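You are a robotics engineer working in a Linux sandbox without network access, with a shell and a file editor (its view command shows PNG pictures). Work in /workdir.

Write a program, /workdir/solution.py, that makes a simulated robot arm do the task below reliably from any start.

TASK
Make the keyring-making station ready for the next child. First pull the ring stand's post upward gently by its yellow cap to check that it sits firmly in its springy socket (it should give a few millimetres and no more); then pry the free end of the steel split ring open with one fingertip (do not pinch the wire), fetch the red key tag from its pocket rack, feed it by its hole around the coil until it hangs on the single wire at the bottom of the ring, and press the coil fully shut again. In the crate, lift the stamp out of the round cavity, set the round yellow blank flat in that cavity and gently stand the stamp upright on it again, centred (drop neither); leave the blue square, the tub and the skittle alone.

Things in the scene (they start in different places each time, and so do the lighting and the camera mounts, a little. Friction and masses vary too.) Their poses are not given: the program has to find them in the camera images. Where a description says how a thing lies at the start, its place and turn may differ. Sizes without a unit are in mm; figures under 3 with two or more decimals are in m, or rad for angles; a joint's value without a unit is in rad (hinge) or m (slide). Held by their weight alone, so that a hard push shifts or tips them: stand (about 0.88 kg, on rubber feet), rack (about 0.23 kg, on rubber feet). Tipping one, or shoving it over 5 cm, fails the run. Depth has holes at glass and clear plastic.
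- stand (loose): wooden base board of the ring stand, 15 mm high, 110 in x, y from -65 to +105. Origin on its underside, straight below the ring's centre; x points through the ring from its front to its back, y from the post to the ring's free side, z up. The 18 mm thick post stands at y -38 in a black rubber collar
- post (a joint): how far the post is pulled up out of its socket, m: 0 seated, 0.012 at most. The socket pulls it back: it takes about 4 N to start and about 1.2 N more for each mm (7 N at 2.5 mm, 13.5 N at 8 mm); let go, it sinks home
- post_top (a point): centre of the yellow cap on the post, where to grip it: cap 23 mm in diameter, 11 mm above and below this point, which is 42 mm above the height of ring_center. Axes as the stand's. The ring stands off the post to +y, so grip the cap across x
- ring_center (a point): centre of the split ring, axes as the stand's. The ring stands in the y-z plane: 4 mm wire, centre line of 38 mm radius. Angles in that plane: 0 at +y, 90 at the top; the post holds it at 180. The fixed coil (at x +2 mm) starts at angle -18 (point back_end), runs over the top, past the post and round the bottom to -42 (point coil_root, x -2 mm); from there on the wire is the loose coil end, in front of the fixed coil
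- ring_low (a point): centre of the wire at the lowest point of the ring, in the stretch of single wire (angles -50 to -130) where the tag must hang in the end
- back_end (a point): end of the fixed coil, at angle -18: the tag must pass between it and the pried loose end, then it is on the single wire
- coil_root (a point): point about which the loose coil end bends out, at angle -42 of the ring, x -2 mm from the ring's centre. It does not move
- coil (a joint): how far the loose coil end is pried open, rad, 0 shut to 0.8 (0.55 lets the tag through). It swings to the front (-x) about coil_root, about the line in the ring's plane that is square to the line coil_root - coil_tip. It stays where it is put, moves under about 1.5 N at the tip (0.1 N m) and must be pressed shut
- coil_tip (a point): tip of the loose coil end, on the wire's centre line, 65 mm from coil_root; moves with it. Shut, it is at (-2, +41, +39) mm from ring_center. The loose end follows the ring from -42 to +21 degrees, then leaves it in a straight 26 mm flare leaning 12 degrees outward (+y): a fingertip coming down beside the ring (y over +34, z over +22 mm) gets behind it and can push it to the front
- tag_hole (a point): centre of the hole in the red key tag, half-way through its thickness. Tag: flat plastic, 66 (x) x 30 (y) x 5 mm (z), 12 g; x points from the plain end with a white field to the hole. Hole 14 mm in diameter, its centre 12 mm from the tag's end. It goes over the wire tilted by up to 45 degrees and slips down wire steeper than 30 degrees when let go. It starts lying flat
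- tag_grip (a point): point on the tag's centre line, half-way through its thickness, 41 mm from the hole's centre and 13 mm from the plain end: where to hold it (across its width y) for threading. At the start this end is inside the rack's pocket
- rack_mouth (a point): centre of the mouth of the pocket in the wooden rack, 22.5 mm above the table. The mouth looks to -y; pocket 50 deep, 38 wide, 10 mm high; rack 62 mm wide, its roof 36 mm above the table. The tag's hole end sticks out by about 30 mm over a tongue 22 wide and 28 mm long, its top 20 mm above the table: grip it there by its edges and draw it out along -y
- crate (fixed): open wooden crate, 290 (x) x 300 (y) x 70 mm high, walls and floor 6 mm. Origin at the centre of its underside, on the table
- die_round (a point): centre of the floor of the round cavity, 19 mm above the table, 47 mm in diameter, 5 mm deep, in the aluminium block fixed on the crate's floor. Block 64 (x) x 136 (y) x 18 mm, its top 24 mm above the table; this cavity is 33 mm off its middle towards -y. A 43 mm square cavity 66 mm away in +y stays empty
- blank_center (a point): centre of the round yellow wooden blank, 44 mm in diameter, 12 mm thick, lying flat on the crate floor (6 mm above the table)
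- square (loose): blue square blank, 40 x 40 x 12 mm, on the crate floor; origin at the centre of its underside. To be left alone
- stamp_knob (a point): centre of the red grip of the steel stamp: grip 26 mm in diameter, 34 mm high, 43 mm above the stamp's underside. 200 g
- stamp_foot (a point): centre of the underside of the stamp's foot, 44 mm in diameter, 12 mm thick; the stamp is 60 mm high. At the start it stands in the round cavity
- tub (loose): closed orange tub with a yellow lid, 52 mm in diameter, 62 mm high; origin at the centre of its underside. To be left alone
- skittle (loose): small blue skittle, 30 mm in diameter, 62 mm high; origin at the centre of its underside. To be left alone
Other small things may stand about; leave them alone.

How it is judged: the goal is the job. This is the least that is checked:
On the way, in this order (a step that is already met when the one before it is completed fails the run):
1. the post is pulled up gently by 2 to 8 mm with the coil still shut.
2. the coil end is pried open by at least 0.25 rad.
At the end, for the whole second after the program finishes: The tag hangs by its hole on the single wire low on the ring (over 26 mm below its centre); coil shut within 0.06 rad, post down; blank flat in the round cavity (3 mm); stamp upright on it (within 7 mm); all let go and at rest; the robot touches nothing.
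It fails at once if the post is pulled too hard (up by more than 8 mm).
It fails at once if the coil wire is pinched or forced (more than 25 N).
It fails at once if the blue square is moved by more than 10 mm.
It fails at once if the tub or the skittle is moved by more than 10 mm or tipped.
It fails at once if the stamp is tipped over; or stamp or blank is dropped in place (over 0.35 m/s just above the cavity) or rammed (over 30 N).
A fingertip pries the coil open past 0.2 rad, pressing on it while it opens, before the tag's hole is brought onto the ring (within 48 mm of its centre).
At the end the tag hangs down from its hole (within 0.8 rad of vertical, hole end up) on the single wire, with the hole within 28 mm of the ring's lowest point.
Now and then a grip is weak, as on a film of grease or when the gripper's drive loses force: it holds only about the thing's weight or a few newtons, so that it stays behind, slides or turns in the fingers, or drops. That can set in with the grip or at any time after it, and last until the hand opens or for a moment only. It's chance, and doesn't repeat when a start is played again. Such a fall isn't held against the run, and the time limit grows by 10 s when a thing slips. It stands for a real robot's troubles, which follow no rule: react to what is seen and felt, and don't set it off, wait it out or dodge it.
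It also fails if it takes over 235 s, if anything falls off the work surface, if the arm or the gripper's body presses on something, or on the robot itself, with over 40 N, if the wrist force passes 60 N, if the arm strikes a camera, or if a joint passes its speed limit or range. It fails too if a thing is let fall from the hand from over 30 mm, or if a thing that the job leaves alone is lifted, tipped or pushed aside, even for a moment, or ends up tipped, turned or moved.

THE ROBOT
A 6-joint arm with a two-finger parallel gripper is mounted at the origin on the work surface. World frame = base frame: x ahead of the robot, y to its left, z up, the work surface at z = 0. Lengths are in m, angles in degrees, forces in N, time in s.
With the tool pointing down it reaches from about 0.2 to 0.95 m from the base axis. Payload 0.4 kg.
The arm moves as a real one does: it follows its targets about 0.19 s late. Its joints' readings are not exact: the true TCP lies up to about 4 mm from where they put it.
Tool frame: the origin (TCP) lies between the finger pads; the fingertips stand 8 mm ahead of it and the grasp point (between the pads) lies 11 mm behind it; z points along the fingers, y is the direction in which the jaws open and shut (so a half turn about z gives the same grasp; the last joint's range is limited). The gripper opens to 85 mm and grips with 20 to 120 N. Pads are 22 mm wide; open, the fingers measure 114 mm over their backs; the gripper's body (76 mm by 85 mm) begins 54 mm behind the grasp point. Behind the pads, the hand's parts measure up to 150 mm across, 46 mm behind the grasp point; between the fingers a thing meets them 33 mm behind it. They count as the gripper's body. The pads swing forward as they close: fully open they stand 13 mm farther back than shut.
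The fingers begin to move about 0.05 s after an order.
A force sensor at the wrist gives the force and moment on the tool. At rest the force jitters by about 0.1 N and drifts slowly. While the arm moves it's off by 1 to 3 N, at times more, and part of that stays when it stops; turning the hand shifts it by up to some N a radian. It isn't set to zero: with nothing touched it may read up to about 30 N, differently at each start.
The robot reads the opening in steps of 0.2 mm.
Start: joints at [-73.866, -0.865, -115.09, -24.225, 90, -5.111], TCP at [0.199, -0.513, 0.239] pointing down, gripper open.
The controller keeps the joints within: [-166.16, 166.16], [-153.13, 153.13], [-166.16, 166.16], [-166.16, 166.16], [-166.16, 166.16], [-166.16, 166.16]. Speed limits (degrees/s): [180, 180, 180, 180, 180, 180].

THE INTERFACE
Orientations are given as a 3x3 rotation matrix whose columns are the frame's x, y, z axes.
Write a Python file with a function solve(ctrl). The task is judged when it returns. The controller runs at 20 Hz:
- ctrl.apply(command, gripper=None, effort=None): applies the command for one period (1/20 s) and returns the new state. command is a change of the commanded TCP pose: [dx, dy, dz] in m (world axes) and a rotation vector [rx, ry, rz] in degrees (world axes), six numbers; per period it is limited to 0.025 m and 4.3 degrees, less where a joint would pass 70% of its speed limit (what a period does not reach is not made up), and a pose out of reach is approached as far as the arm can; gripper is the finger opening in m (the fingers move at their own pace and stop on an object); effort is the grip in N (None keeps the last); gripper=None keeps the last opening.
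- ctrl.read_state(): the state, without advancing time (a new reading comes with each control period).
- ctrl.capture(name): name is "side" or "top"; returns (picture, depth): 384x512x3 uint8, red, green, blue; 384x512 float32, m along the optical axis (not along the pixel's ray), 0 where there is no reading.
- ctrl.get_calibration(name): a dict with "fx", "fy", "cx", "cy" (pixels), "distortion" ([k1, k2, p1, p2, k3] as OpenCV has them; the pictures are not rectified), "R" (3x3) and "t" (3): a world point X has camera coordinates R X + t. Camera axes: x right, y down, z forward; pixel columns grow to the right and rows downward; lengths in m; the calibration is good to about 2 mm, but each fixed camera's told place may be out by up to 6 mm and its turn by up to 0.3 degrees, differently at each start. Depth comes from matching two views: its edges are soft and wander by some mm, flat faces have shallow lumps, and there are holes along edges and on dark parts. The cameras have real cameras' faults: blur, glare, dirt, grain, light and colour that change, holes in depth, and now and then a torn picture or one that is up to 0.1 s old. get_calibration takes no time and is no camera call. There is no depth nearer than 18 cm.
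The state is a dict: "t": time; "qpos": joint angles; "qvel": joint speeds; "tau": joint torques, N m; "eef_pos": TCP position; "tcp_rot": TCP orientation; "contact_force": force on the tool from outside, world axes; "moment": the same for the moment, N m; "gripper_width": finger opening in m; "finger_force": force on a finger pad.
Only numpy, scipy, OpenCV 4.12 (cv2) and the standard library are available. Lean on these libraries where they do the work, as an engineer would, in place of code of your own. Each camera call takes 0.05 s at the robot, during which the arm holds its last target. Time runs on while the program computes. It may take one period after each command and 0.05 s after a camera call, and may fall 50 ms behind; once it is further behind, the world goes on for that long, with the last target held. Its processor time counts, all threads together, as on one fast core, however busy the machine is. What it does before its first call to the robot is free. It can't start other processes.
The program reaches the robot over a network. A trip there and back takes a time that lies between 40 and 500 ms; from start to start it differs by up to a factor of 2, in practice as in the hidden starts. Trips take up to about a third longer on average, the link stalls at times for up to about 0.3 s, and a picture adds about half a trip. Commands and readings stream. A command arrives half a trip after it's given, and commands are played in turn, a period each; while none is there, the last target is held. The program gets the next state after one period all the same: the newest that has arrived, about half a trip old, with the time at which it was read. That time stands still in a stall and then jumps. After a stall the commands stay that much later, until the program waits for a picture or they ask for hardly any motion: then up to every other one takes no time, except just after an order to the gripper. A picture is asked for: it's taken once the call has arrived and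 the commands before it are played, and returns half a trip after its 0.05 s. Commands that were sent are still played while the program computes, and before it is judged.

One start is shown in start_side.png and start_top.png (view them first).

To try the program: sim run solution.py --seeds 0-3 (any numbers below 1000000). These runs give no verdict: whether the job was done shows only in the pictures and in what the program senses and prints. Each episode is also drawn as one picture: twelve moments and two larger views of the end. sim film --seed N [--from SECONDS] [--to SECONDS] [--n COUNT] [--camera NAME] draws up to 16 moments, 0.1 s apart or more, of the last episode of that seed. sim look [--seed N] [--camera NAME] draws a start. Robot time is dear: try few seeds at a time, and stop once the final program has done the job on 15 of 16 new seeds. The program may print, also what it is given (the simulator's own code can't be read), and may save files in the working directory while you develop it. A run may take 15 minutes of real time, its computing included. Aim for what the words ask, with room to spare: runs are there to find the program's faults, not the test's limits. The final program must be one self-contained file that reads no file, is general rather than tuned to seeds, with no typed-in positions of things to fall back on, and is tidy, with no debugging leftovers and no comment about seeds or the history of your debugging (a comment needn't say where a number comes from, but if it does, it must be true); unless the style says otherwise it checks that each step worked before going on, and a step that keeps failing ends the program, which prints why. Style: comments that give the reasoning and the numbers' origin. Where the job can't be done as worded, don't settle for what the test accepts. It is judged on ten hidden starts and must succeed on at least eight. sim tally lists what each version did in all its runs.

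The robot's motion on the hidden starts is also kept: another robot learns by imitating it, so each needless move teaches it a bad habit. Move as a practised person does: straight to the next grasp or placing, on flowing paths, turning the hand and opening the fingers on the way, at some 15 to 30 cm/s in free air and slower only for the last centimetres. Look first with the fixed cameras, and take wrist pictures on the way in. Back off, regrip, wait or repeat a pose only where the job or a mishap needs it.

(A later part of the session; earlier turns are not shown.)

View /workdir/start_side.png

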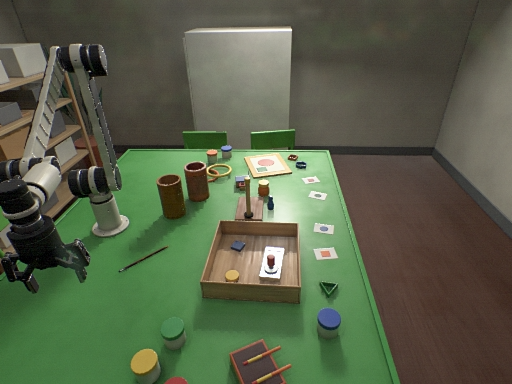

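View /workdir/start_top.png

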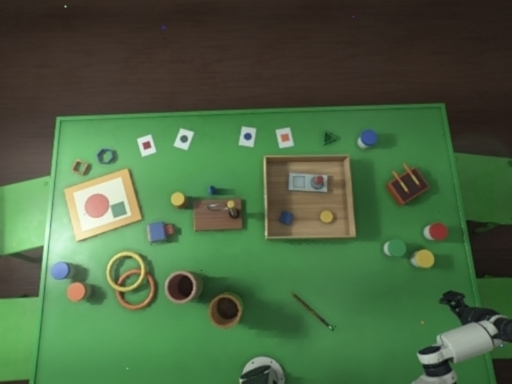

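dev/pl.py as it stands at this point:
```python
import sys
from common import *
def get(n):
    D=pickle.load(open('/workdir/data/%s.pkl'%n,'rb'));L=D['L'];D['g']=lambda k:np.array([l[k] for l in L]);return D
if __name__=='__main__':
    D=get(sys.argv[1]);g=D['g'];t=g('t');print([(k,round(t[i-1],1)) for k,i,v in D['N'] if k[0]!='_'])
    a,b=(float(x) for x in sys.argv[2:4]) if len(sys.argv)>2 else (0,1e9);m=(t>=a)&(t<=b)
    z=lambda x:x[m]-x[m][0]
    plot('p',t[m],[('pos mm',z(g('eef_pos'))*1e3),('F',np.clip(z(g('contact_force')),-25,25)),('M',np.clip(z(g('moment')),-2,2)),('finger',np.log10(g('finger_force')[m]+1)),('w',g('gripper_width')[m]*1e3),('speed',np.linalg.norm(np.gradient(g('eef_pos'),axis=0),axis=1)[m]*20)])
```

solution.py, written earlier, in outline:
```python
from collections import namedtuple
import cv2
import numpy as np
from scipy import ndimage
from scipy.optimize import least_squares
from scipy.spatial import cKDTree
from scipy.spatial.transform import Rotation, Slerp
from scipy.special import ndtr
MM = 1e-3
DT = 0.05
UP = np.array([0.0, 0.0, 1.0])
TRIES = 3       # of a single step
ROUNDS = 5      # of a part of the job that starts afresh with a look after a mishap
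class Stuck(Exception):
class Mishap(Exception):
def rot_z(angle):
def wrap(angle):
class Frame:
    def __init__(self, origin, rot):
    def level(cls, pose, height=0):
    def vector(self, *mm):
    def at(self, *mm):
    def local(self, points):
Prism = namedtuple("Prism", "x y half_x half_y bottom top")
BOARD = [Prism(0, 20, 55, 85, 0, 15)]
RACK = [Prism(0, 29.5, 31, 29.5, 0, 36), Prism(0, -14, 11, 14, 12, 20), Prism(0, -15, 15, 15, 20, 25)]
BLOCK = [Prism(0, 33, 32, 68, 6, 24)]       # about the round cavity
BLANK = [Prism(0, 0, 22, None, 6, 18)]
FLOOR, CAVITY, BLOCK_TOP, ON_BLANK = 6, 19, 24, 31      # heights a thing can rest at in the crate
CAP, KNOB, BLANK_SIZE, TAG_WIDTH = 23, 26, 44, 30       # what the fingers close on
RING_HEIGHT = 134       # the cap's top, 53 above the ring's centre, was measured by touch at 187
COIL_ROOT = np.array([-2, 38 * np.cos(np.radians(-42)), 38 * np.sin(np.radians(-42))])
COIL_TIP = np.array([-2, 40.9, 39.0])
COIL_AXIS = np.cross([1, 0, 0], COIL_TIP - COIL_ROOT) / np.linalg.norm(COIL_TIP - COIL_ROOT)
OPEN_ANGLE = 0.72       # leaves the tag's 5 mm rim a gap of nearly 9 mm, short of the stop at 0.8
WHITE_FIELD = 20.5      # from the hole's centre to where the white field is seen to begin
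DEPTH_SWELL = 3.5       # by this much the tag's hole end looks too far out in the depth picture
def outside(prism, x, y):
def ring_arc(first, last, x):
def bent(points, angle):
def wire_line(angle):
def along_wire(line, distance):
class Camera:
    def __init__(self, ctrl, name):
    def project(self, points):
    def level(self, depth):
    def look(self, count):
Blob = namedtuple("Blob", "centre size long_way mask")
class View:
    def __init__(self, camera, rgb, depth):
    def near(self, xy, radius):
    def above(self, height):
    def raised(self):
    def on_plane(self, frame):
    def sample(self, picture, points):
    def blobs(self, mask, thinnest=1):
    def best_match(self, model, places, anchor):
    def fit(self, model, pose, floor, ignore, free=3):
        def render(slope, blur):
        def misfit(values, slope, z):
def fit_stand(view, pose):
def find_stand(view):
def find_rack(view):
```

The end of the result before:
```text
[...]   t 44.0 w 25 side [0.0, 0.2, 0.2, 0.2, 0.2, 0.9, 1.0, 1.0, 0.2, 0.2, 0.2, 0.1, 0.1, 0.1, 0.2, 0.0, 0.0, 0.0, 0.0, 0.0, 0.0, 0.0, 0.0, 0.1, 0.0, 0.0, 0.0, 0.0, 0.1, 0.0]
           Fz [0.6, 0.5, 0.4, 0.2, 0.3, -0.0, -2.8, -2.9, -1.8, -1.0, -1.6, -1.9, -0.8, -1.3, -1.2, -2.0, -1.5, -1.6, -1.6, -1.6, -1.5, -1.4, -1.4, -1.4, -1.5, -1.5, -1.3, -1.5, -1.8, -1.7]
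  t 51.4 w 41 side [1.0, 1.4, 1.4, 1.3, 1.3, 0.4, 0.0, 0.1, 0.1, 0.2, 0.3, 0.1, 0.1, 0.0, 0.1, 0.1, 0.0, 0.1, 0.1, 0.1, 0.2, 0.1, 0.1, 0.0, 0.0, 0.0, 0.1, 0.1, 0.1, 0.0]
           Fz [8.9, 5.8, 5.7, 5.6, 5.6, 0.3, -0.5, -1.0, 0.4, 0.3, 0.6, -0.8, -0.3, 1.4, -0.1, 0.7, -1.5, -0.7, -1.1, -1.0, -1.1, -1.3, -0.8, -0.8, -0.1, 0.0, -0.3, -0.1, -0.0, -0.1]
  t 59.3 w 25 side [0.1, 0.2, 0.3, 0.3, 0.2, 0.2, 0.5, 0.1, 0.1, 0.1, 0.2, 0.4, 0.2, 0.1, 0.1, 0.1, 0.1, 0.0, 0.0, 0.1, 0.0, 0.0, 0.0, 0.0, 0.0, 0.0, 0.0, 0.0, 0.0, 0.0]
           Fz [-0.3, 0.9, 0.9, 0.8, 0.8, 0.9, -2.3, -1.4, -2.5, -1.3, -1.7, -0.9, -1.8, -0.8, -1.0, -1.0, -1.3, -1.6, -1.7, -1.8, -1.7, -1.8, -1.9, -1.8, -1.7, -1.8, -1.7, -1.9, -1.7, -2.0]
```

```bash
cd /workdir/dev && cat geo.py t6.py fake.py; python3 audit.py r6 r7 r8 r9
```

```text
from common import *
U=np.array([0,12.64,64.48]);U/=np.linalg.norm(U); AX=np.array([0,U[2],-U[1]]); ROOT=np.array([-2,28.24,-25.43])
def ring(a,x): a=np.radians(a); return np.c_[x+0*a,38*np.cos(a),38*np.sin(a)]
def loose(th):
    arc=ring(np.linspace(21,-42,43),-2.); fl=arc[0]+np.outer(np.linspace(26,1,26),[0,np.sin(np.radians(12)),np.cos(np.radians(12))])
    return Ro.from_rotvec(-th*AX).apply(np.vstack([fl,arc])-ROOT)+ROOT
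def wire(th):
    a=np.arange(-43.5,-180,-1.5); return np.vstack([loose(th),ring(a,np.interp(a,[-180,-42],[0,-2]))])
FIX=ring(np.arange(-18,180,1.5),2.)
def box(p,c,h):
    q=abs(p-c)-h; return np.linalg.norm(np.maximum(q,0),axis=-1)+np.minimum(q.max(-1),0)
def tag_sdf(p):
    q=abs(p[...,:2]-[-21,0])-[33,15]; d2=np.linalg.norm(np.maximum(q,0),axis=-1)+np.minimum(q.max(-1),0)
    d2=np.maximum(d2,7-np.linalg.norm(p[...,:2],axis=-1)); dz=abs(p[...,2])-2.5
    return np.hypot(np.maximum(d2,0),np.maximum(dz,0))+np.minimum(np.maximum(d2,dz),0)
def hand_sdf(p):
    p=p.copy();p[...,1]=abs(p[...,1])
    return np.min([box(p,[0,22.5,-14],[11,7.5,22]),box(p,[0,35,-45],[17,17,15]),box(p,[0,0,-60],[20,45,16]),box(p,[0,0,-80],[20,72,23]),
      np.maximum(np.hypot(p[...,0]/38,p[...,1]/43)*38-38,p[...,2]+65)],0)
def tagR(pitch,roll,yaw): return (Ro.from_euler('x',-roll,degrees=True)*Ro.from_euler('y',-pitch,degrees=True)*Ro.from_euler('z',yaw,degrees=True)).as_matrix()
def grip(beta,L):
    R=Ro.from_euler('y',-beta,degrees=True).as_matrix()@np.diag([1.,-1,-1])
    low=-1.5; # lowest pad corner in the tag frame
    tipc=np.array([-L,0,low+11*np.sin(np.radians(beta))]); return R,tipc-8*R[:,2]
def ik(p,R):
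    p5=p-D6*R[:,2]; q1=np.arctan2(p5[1],p5[0])-np.arcsin(D4/np.hypot(*p5[:2])); n=np.array([-np.sin(q1),np.cos(q1),0])
    ez=np.cross(R[:,2],n); ez/=np.linalg.norm(ez); p4=p5-D4*n-D5*ez
    return p4,n,ez,p5
CUPS=[(.305,.238,.15,.054),(.231,.107,.156,.052)]
def arm_clear(p,R):
    p4,n,ez,p5=ik(p,R)
    S=np.vstack([p4+np.outer(np.linspace(-.04,.055,5),n),p4+D4*n+np.outer(np.linspace(.03,.17,6),ez)])
    return min((np.hypot(np.maximum(np.hypot(S[:,0]-x,S[:,1]-y)-r,0),np.maximum(S[:,2]-h,0))-.035).min() for x,y,h,r in CUPS)*1e3
STANDS=[(x,y,w) for x,y in((.53,.08),(.53,.14),(.56,.18),(.6,.18),(.66,.16),(.66,.07)) for w in(-15,0,15)]
def arm_all(ph,Rh):
    o=[]
    for x,y,w in STANDS:
        Z=Ro.from_euler('z',w,degrees=True).as_matrix(); o.append(arm_clear(np.array([x,y,.135])+Z@ph/1e3,Z@Rh))
    return np.array(o)
if __name__=='__main__':
    th=.68;W=wire(th);print(W[0],W[68])
    for name,k in(('gap',52),('root',68),('end',80)):
      for beta in(0,15):
        for al in(5,15,25):
          for ro in(20,40):
            Rt=tagR(al,ro,0);Rg,pg=grip(beta,43);h=W[k]-2.5*Rt[:,0];Rh=Rt@Rg;ph=h+Rt@pg
            a=arm_all(ph,Rh)
            print(name,beta,al,ro,'hole %.1f fix %.1f hand %.1f arm min %.0f med %.0f'%(tag_sdf((W-h)@Rt).min()-2,tag_sdf((FIX-h)@Rt).min()-2,hand_sdf((W-ph)@Rh).min()-2,a.min(),np.median(a)),STANDS[a.argmin()])
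from geo import *
import geo
geo.STANDS[:]=[(x,y,w) for x,y in((.52,.06),(.52,.11),(.52,.17),(.57,.17),(.62,.17)) for w in(-15,15)]
K=np.array([(-14,28,8,0,0,0),(0,28,8,0,0,0),(26,26,8,0,0,.5),(40,24,8,0,-.3,0),(49,24,8,0,-2,-.7),(55,23,10,0,-2.3,-1),(61,17,22,-15,-1.5,-.3),(69,10,35,-35,-.7,-.3),(82,2,46,-50,0,0)],float)
def path(th):
    W=wire(th);W=np.vstack([W[0]+(W[0]-W[1])*np.arange(14,0,-1)[:,None],W]);s=np.r_[0,np.cumsum(np.linalg.norm(np.diff(W,axis=0),axis=1))]-14
    for d in np.arange(-14,83,3.):
        k=[np.interp(d,K[:,0],c) for c in K.T[1:]];Rt=tagR(*k[:3]);w=np.array([np.interp(d,s,c) for c in W.T]);yield d,Rt,w+Rt@[k[3],k[4],0]
th=.72;W=wire(th)
for d,Rt,h in path(th):
    Rg,pg=grip(0,43);Rh=Rt@Rg;ph=h+Rt@pg
    print('%3d'%d,h.round(1),'hole %.1f fix %.1f hand %.1f %.1f arm %.0f'%(tag_sdf((W-h)@Rt).min()-2,tag_sdf((FIX-h)@Rt).min()-2,hand_sdf((W-ph)@Rh).min()-2,hand_sdf((FIX-ph)@Rh).min()-2,arm_all(ph,Rh).min()),'com z %.0f'%(h-22*Rt[:,0])[2], ph.round(0))
import sys;sys.path[:0]=['/workdir/dev','/workdir']
from common import *
import solution as S
class Fake:
    def __init__(s,cal,top=(),side=(),s0=None): s.cal=cal;s.f={'top':list(top),'side':list(side)};s.i={'top':0,'side':0};s.s0=s0
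    def get_calibration(s,n): return s.cal[n]
    def read_state(s): return s.s0
    def capture(s,n): s.i[n]+=1;return s.f[n][(s.i[n]-1)%len(s.f[n])]
    def load(s,n,fr): s.f[n]=list(fr);s.i[n]=0
def fake(sd):
    D=load(sd);return Fake(D['cal'],D['top'],D['side'],D['s0'])
r6 {'other': (18, 16.1), 'roof': (2, 15.7), 'crate': (22, 85.2), 'arm': (23, 41.1), 'fixed': (3, 11.9), 'post': (24, 28.5), 'wire': (3, 14.2), 'stamp': (4, 92.0)} q3 -149 q4 -90 q6 -25..127
r7 {'other': (25, 34.5), 'roof': (1, 16.2), 'crate': (13, 51.8), 'arm': (43, 21.6), 'fixed': (2, 12.4), 'post': (37, 40.4), 'wire': (-2, 31.2), 'stamp': (3, 74.7)} q3 -139 q4 -83 q6 -5..112
r8 {'other': (22, 16.8), 'roof': (1, 16.1), 'crate': (24, 59.9), 'arm': (48, 21.7), 'fixed': (3, 12.5), 'post': (37, 41.5), 'wire': (-2, 32.5), 'stamp': (9, 59.4)} q3 -139 q4 -87 q6 -5..126
r9 {'other': (49, 35.0), 'roof': (1, 16.7), 'crate': (9, 51.3), 'arm': (47, 17.2), 'fixed': (3, 12.9), 'post': (35, 40.4), 'wire': (0, 31.4), 'stamp': (7, 57.6)} q3 -139 q4 -88 q6 -5..105
```

```bash
cd /workdir/dev && cat > t14.py <<'E'
from geo import *
import geo,sys
sys.path.insert(0,'/workdir')
import solution as S
geo.STANDS[:]=[(x,y,w) for x,y in((.52,.06),(.52,.11),(.52,.17),(.57,.17),(.62,.17)) for w in(-15,15)]
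def hand(P,w=27.8):
    q=P;up=S.tip_reach(w)*1e3-q[:,2]
    gx=abs(q[:,0])-np.interp(up,[0,30,45,65,73,170,175],[11,13,20,20,39,41,32]);out=np.where(up<115,w/2+np.interp(up,[0,30,47],[14.5,16,32]),41);out=np.where((up>80)&(up<115),np.maximum(out,66),out)
    gy=np.maximum(abs(q[:,1])-out,np.where(up<45,np.minimum(w/2-abs(q[:,1]),45-up),-99))
    g=np.stack([gx,gy,-up,up-270],1);d=(np.linalg.norm(np.maximum(g,0),axis=1)+np.minimum(g.max(1),0));k=d.argmin();return d[k]-2,np.r_[q[k,:2],up[k]].round()
def show(K):
  W0=wire(.72);W=np.vstack([W0[0]+(W0[0]-W0[1])*np.arange(14,0,-1)[:,None],W0]);s=np.r_[0,np.cumsum(np.linalg.norm(np.diff(W,axis=0),axis=1))]-14
  for d in np.arange(46,83,3.):
    k=[np.interp(d,K[:,0],c) for c in K.T[1:]];Rt=tagR(*k[:3]);h=np.array([np.interp(d,s,c) for c in W.T])+Rt@[k[3],k[4],0]
    Rg,pg=grip(0,43);Rh=Rt@Rg;ph=h+Rt@pg
    print('%3d'%d,'hole %.1f fix %.1f hand %.1f'%(tag_sdf((W0-h)@Rt).min()-2,tag_sdf((FIX-h)@Rt).min()-2,hand_sdf((W0-ph)@Rh).min()-2),'cons %.1f %s'%hand((W0-ph)@Rh),'arm %.0f'%arm_all(ph,Rh).min())
show(S.THREADING);print()
K=S.THREADING.copy();K[5:,1:4]=[(25,16,-14),(20,29,-36),(8,45,-50)];show(K);print()
K=S.THREADING.copy();K[5:,1:4]=[(25,15,-10),(21,26,-32),(9,43,-50)];show(K)
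E
python3 t14.py
```

```text
 46 hole 2.7 fix 5.1 hand 12.5 cons 10.9 [33.  3. 45.] arm 27
 49 hole 2.1 fix 3.7 hand 11.1 cons 10.5 [33.  3. 48.] arm 25
 52 hole 1.9 fix 2.3 hand 10.0 cons 9.9 [32.  2. 50.] arm 22
 55 hole 1.7 fix 1.7 hand 9.3 cons 9.3 [31.  1. 53.] arm 20
 58 hole 1.9 fix 0.6 hand 7.4 cons 7.4 [29.  5. 56.] arm 20
 61 hole 2.2 fix 2.1 hand 5.3 cons 5.3 [27. 11. 57.] arm 19
 64 hole 2.4 fix 5.5 hand 3.8 cons 3.8 [26. 18. 58.] arm 23
 67 hole 3.8 fix 8.7 hand 3.8 cons 3.8 [26. 25. 58.] arm 27
 70 hole 3.8 fix 12.0 hand 5.8 cons 5.8 [28. 31. 59.] arm 29
 73 hole 3.7 fix 15.1 hand 7.1 cons 7.1 [29. 35. 59.] arm 32
 76 hole 3.6 fix 18.3 hand 8.9 cons 8.9 [31. 39. 59.] arm 35
 79 hole 3.6 fix 21.4 hand 11.0 cons 11.0 [33. 43. 59.] arm 38
 82 hole 3.5 fix 24.5 hand 13.6 cons 13.5 [36. 47. 59.] arm 42

 46 hole 2.7 fix 5.1 hand 12.5 cons 10.9 [33.  3. 45.] arm 27
 49 hole 2.1 fix 3.7 hand 11.1 cons 10.5 [33.  3. 48.] arm 25
 52 hole 1.9 fix 2.3 hand 10.0 cons 9.9 [32.  2. 50.] arm 22
 55 hole 1.7 fix 1.7 hand 9.3 cons 9.3 [31.  1. 53.] arm 20
 58 hole 1.9 fix 0.5 hand 8.2 cons 8.2 [30.  5. 56.] arm 17
 61 hole 2.2 fix 1.7 hand 7.8 cons 7.8 [30. 10. 58.] arm 12
 64 hole 2.5 fix 4.9 hand 7.6 cons 7.6 [30. 16. 60.] arm 11
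 67 hole 3.5 fix 8.0 hand 8.7 cons 8.7 [31. 22. 61.] arm 10
 70 hole 3.4 fix 11.2 hand 9.2 cons 11.1 [33. 27. 62.] arm 9
 73 hole 3.4 fix 14.4 hand 8.7 cons 12.2 [34. 31. 62.] arm 12
 76 hole 3.4 fix 17.7 hand 8.5 cons 13.7 [36. 35. 62.] arm 15
 79 hole 3.4 fix 20.9 hand 10.7 cons 15.5 [38. 40. 62.] arm 18
 82 hole 3.4 fix 24.0 hand 13.3 cons 17.8 [40. 44. 62.] arm 21

 46 hole 2.7 fix 5.1 hand 12.5 cons 10.9 [33.  3. 45.] arm 27
 49 hole 2.1 fix 3.7 hand 11.1 cons 10.5 [33.  3. 48.] arm 25
 52 hole 1.9 fix 2.3 hand 10.0 cons 9.9 [32.  2. 50.] arm 22
 55 hole 1.7 fix 1.7 hand 9.3 cons 9.3 [31.  1. 53.] arm 20
 58 hole 1.9 fix 0.5 hand 8.1 cons 8.1 [30.  4. 56.] arm 17
 61 hole 2.2 fix 1.7 hand 7.0 cons 7.0 [29.  9. 58.] arm 13
 64 hole 2.5 fix 4.8 hand 6.5 cons 6.5 [28. 14. 60.] arm 12
 67 hole 3.3 fix 7.8 hand 7.1 cons 7.1 [29. 19. 61.] arm 11
 70 hole 3.1 fix 11.0 hand 8.1 cons 9.1 [31. 24. 63.] arm 10
 73 hole 3.1 fix 14.2 hand 7.5 cons 10.3 [32. 28. 63.] arm 13
 76 hole 3.2 fix 17.5 hand 7.2 cons 12.0 [34. 33. 63.] arm 16
 79 hole 3.2 fix 20.7 hand 8.6 cons 14.2 [36. 37. 63.] arm 18
 82 hole 3.2 fix 23.9 hand 11.9 cons 17.1 [39. 42. 63.] arm 21
```

```bash
cd /workdir/dev && sed -i '/^show(S.THREADING);print()/,$d' t14.py && cat >> t14.py <<'E'
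for rows in ([(23,18,-18),(15,31,-42),(4,45,-50)],[(24,18,-16),(17,32,-40),(5,46,-50)],[(24,20,-16),(17,35,-38),(6,47,-48)]):
    K=S.THREADING.copy();K[5:,1:4]=rows;print(rows);show(K)
E
python3 t14.py | awk '$1>=55 && $1<=76 || /^\[/'
```

```text
[(23, 18, -18), (15, 31, -42), (4, 45, -50)]
 55 hole 1.7 fix 1.7 hand 9.3 cons 9.3 [31.  1. 53.] arm 20
 58 hole 1.9 fix 0.5 hand 7.7 cons 7.7 [30.  6. 56.] arm 20
 61 hole 2.1 fix 2.1 hand 7.1 cons 7.1 [29. 13. 57.] arm 18
 64 hole 2.3 fix 5.5 hand 6.8 cons 6.8 [29. 20. 58.] arm 23
 67 hole 3.6 fix 8.7 hand 8.2 cons 8.2 [30. 27. 58.] arm 26
 70 hole 3.7 fix 12.0 hand 11.1 cons 11.1 [33. 33. 59.] arm 28
 73 hole 3.6 fix 15.1 hand 11.6 cons 11.8 [34. 36. 59.] arm 31
 76 hole 3.6 fix 18.3 hand 11.4 cons 12.8 [35. 40. 59.] arm 34
[(24, 18, -16), (17, 32, -40), (5, 46, -50)]
 55 hole 1.7 fix 1.7 hand 9.3 cons 9.3 [31.  1. 53.] arm 20
 58 hole 1.9 fix 0.5 hand 8.0 cons 8.0 [30.  6. 56.] arm 18
 61 hole 2.2 fix 1.9 hand 7.5 cons 7.5 [30. 13. 57.] arm 14
 64 hole 2.4 fix 5.2 hand 7.4 cons 7.4 [29. 19. 59.] arm 16
 67 hole 3.7 fix 8.5 hand 9.0 cons 9.0 [31. 26. 59.] arm 17
 70 hole 3.7 fix 11.7 hand 11.4 cons 12.0 [34. 32. 59.] arm 18
 73 hole 3.7 fix 14.9 hand 11.0 cons 12.8 [35. 36. 60.] arm 22
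 76 hole 3.7 fix 18.1 hand 10.9 cons 13.8 [36. 39. 60.] arm 26
[(24, 20, -16), (17, 35, -38), (6, 47, -48)]
 55 hole 1.7 fix 1.7 hand 9.3 cons 9.3 [31.  1. 53.] arm 20
 58 hole 1.9 fix 0.5 hand 8.0 cons 8.0 [30.  6. 56.] arm 17
 61 hole 2.3 fix 1.9 hand 7.8 cons 7.8 [30. 14. 57.] arm 11
 64 hole 2.5 fix 5.2 hand 7.8 cons 7.8 [30. 21. 58.] arm 12
 67 hole 3.8 fix 8.5 hand 9.3 cons 9.3 [31. 28. 58.] arm 11
 70 hole 3.8 fix 11.6 hand 12.2 cons 12.2 [34. 34. 58.] arm 12
 73 hole 3.8 fix 14.8 hand 11.7 cons 12.9 [35. 37. 59.] arm 15
 76 hole 3.8 fix 18.0 hand 11.3 cons 13.9 [36. 40. 59.] arm 19
```

```bash
cd /workdir/dev && cat > t15.py <<'E'
from pl import *
import sys
np.set_printoptions(precision=4,suppress=True,linewidth=220)
for n in sys.argv[1:]:
    D=get(n);print(n)
    for k,i,v in D['N']:
        if k in('held','moved','pried','shut','tag','touch'): print('  ',k,np.round(v,4))
        if k=='_held': print('   err',v['error'])
E
python3 t15.py r6 r7 r8 r9
```

```text
r6
   held [ 7.6708  0.0014 -0.0028]
   err [-0.0019  0.0025  0.0018]
   pried 0.949
   touch -0.0173
   moved [-0.0002 -0.0034  0.0679]
   moved [-0.0009  0.0005 -0.5302]
   tag [2.8722 0.74  ]
   shut [1.     1.9338 1.6648]
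r7
   held [ 7.7569  0.0009 -0.0021]
   err [-0.0054 -0.0007  0.0019]
   pried 0.9672
   touch 0.0862
   moved [ 0.0006 -0.001   0.2561]
   tag [-2.258  0.72 ]
   shut [ 1.     -0.142   1.5377]
r8
   held [ 7.5716  0.0015 -0.0027]
   err [ 0.0008 -0.0037  0.0015]
   pried 0.9704
   touch -0.3973
   moved [-0.0004 -0.0031 -0.9029]
   tag [-1.3756  0.71  ]
   shut [1.     0.3115 1.5276]
r9
   held [ 7.4052  0.0012 -0.0022]
   err [0.0076 0.0017 0.0032]
   pried 0.9675
   touch 1.2251
   moved [ 0.0007 -0.0021 -0.7969]
   tag [0.52 0.78]
   shut [ 1.    -0.105  1.461]
```

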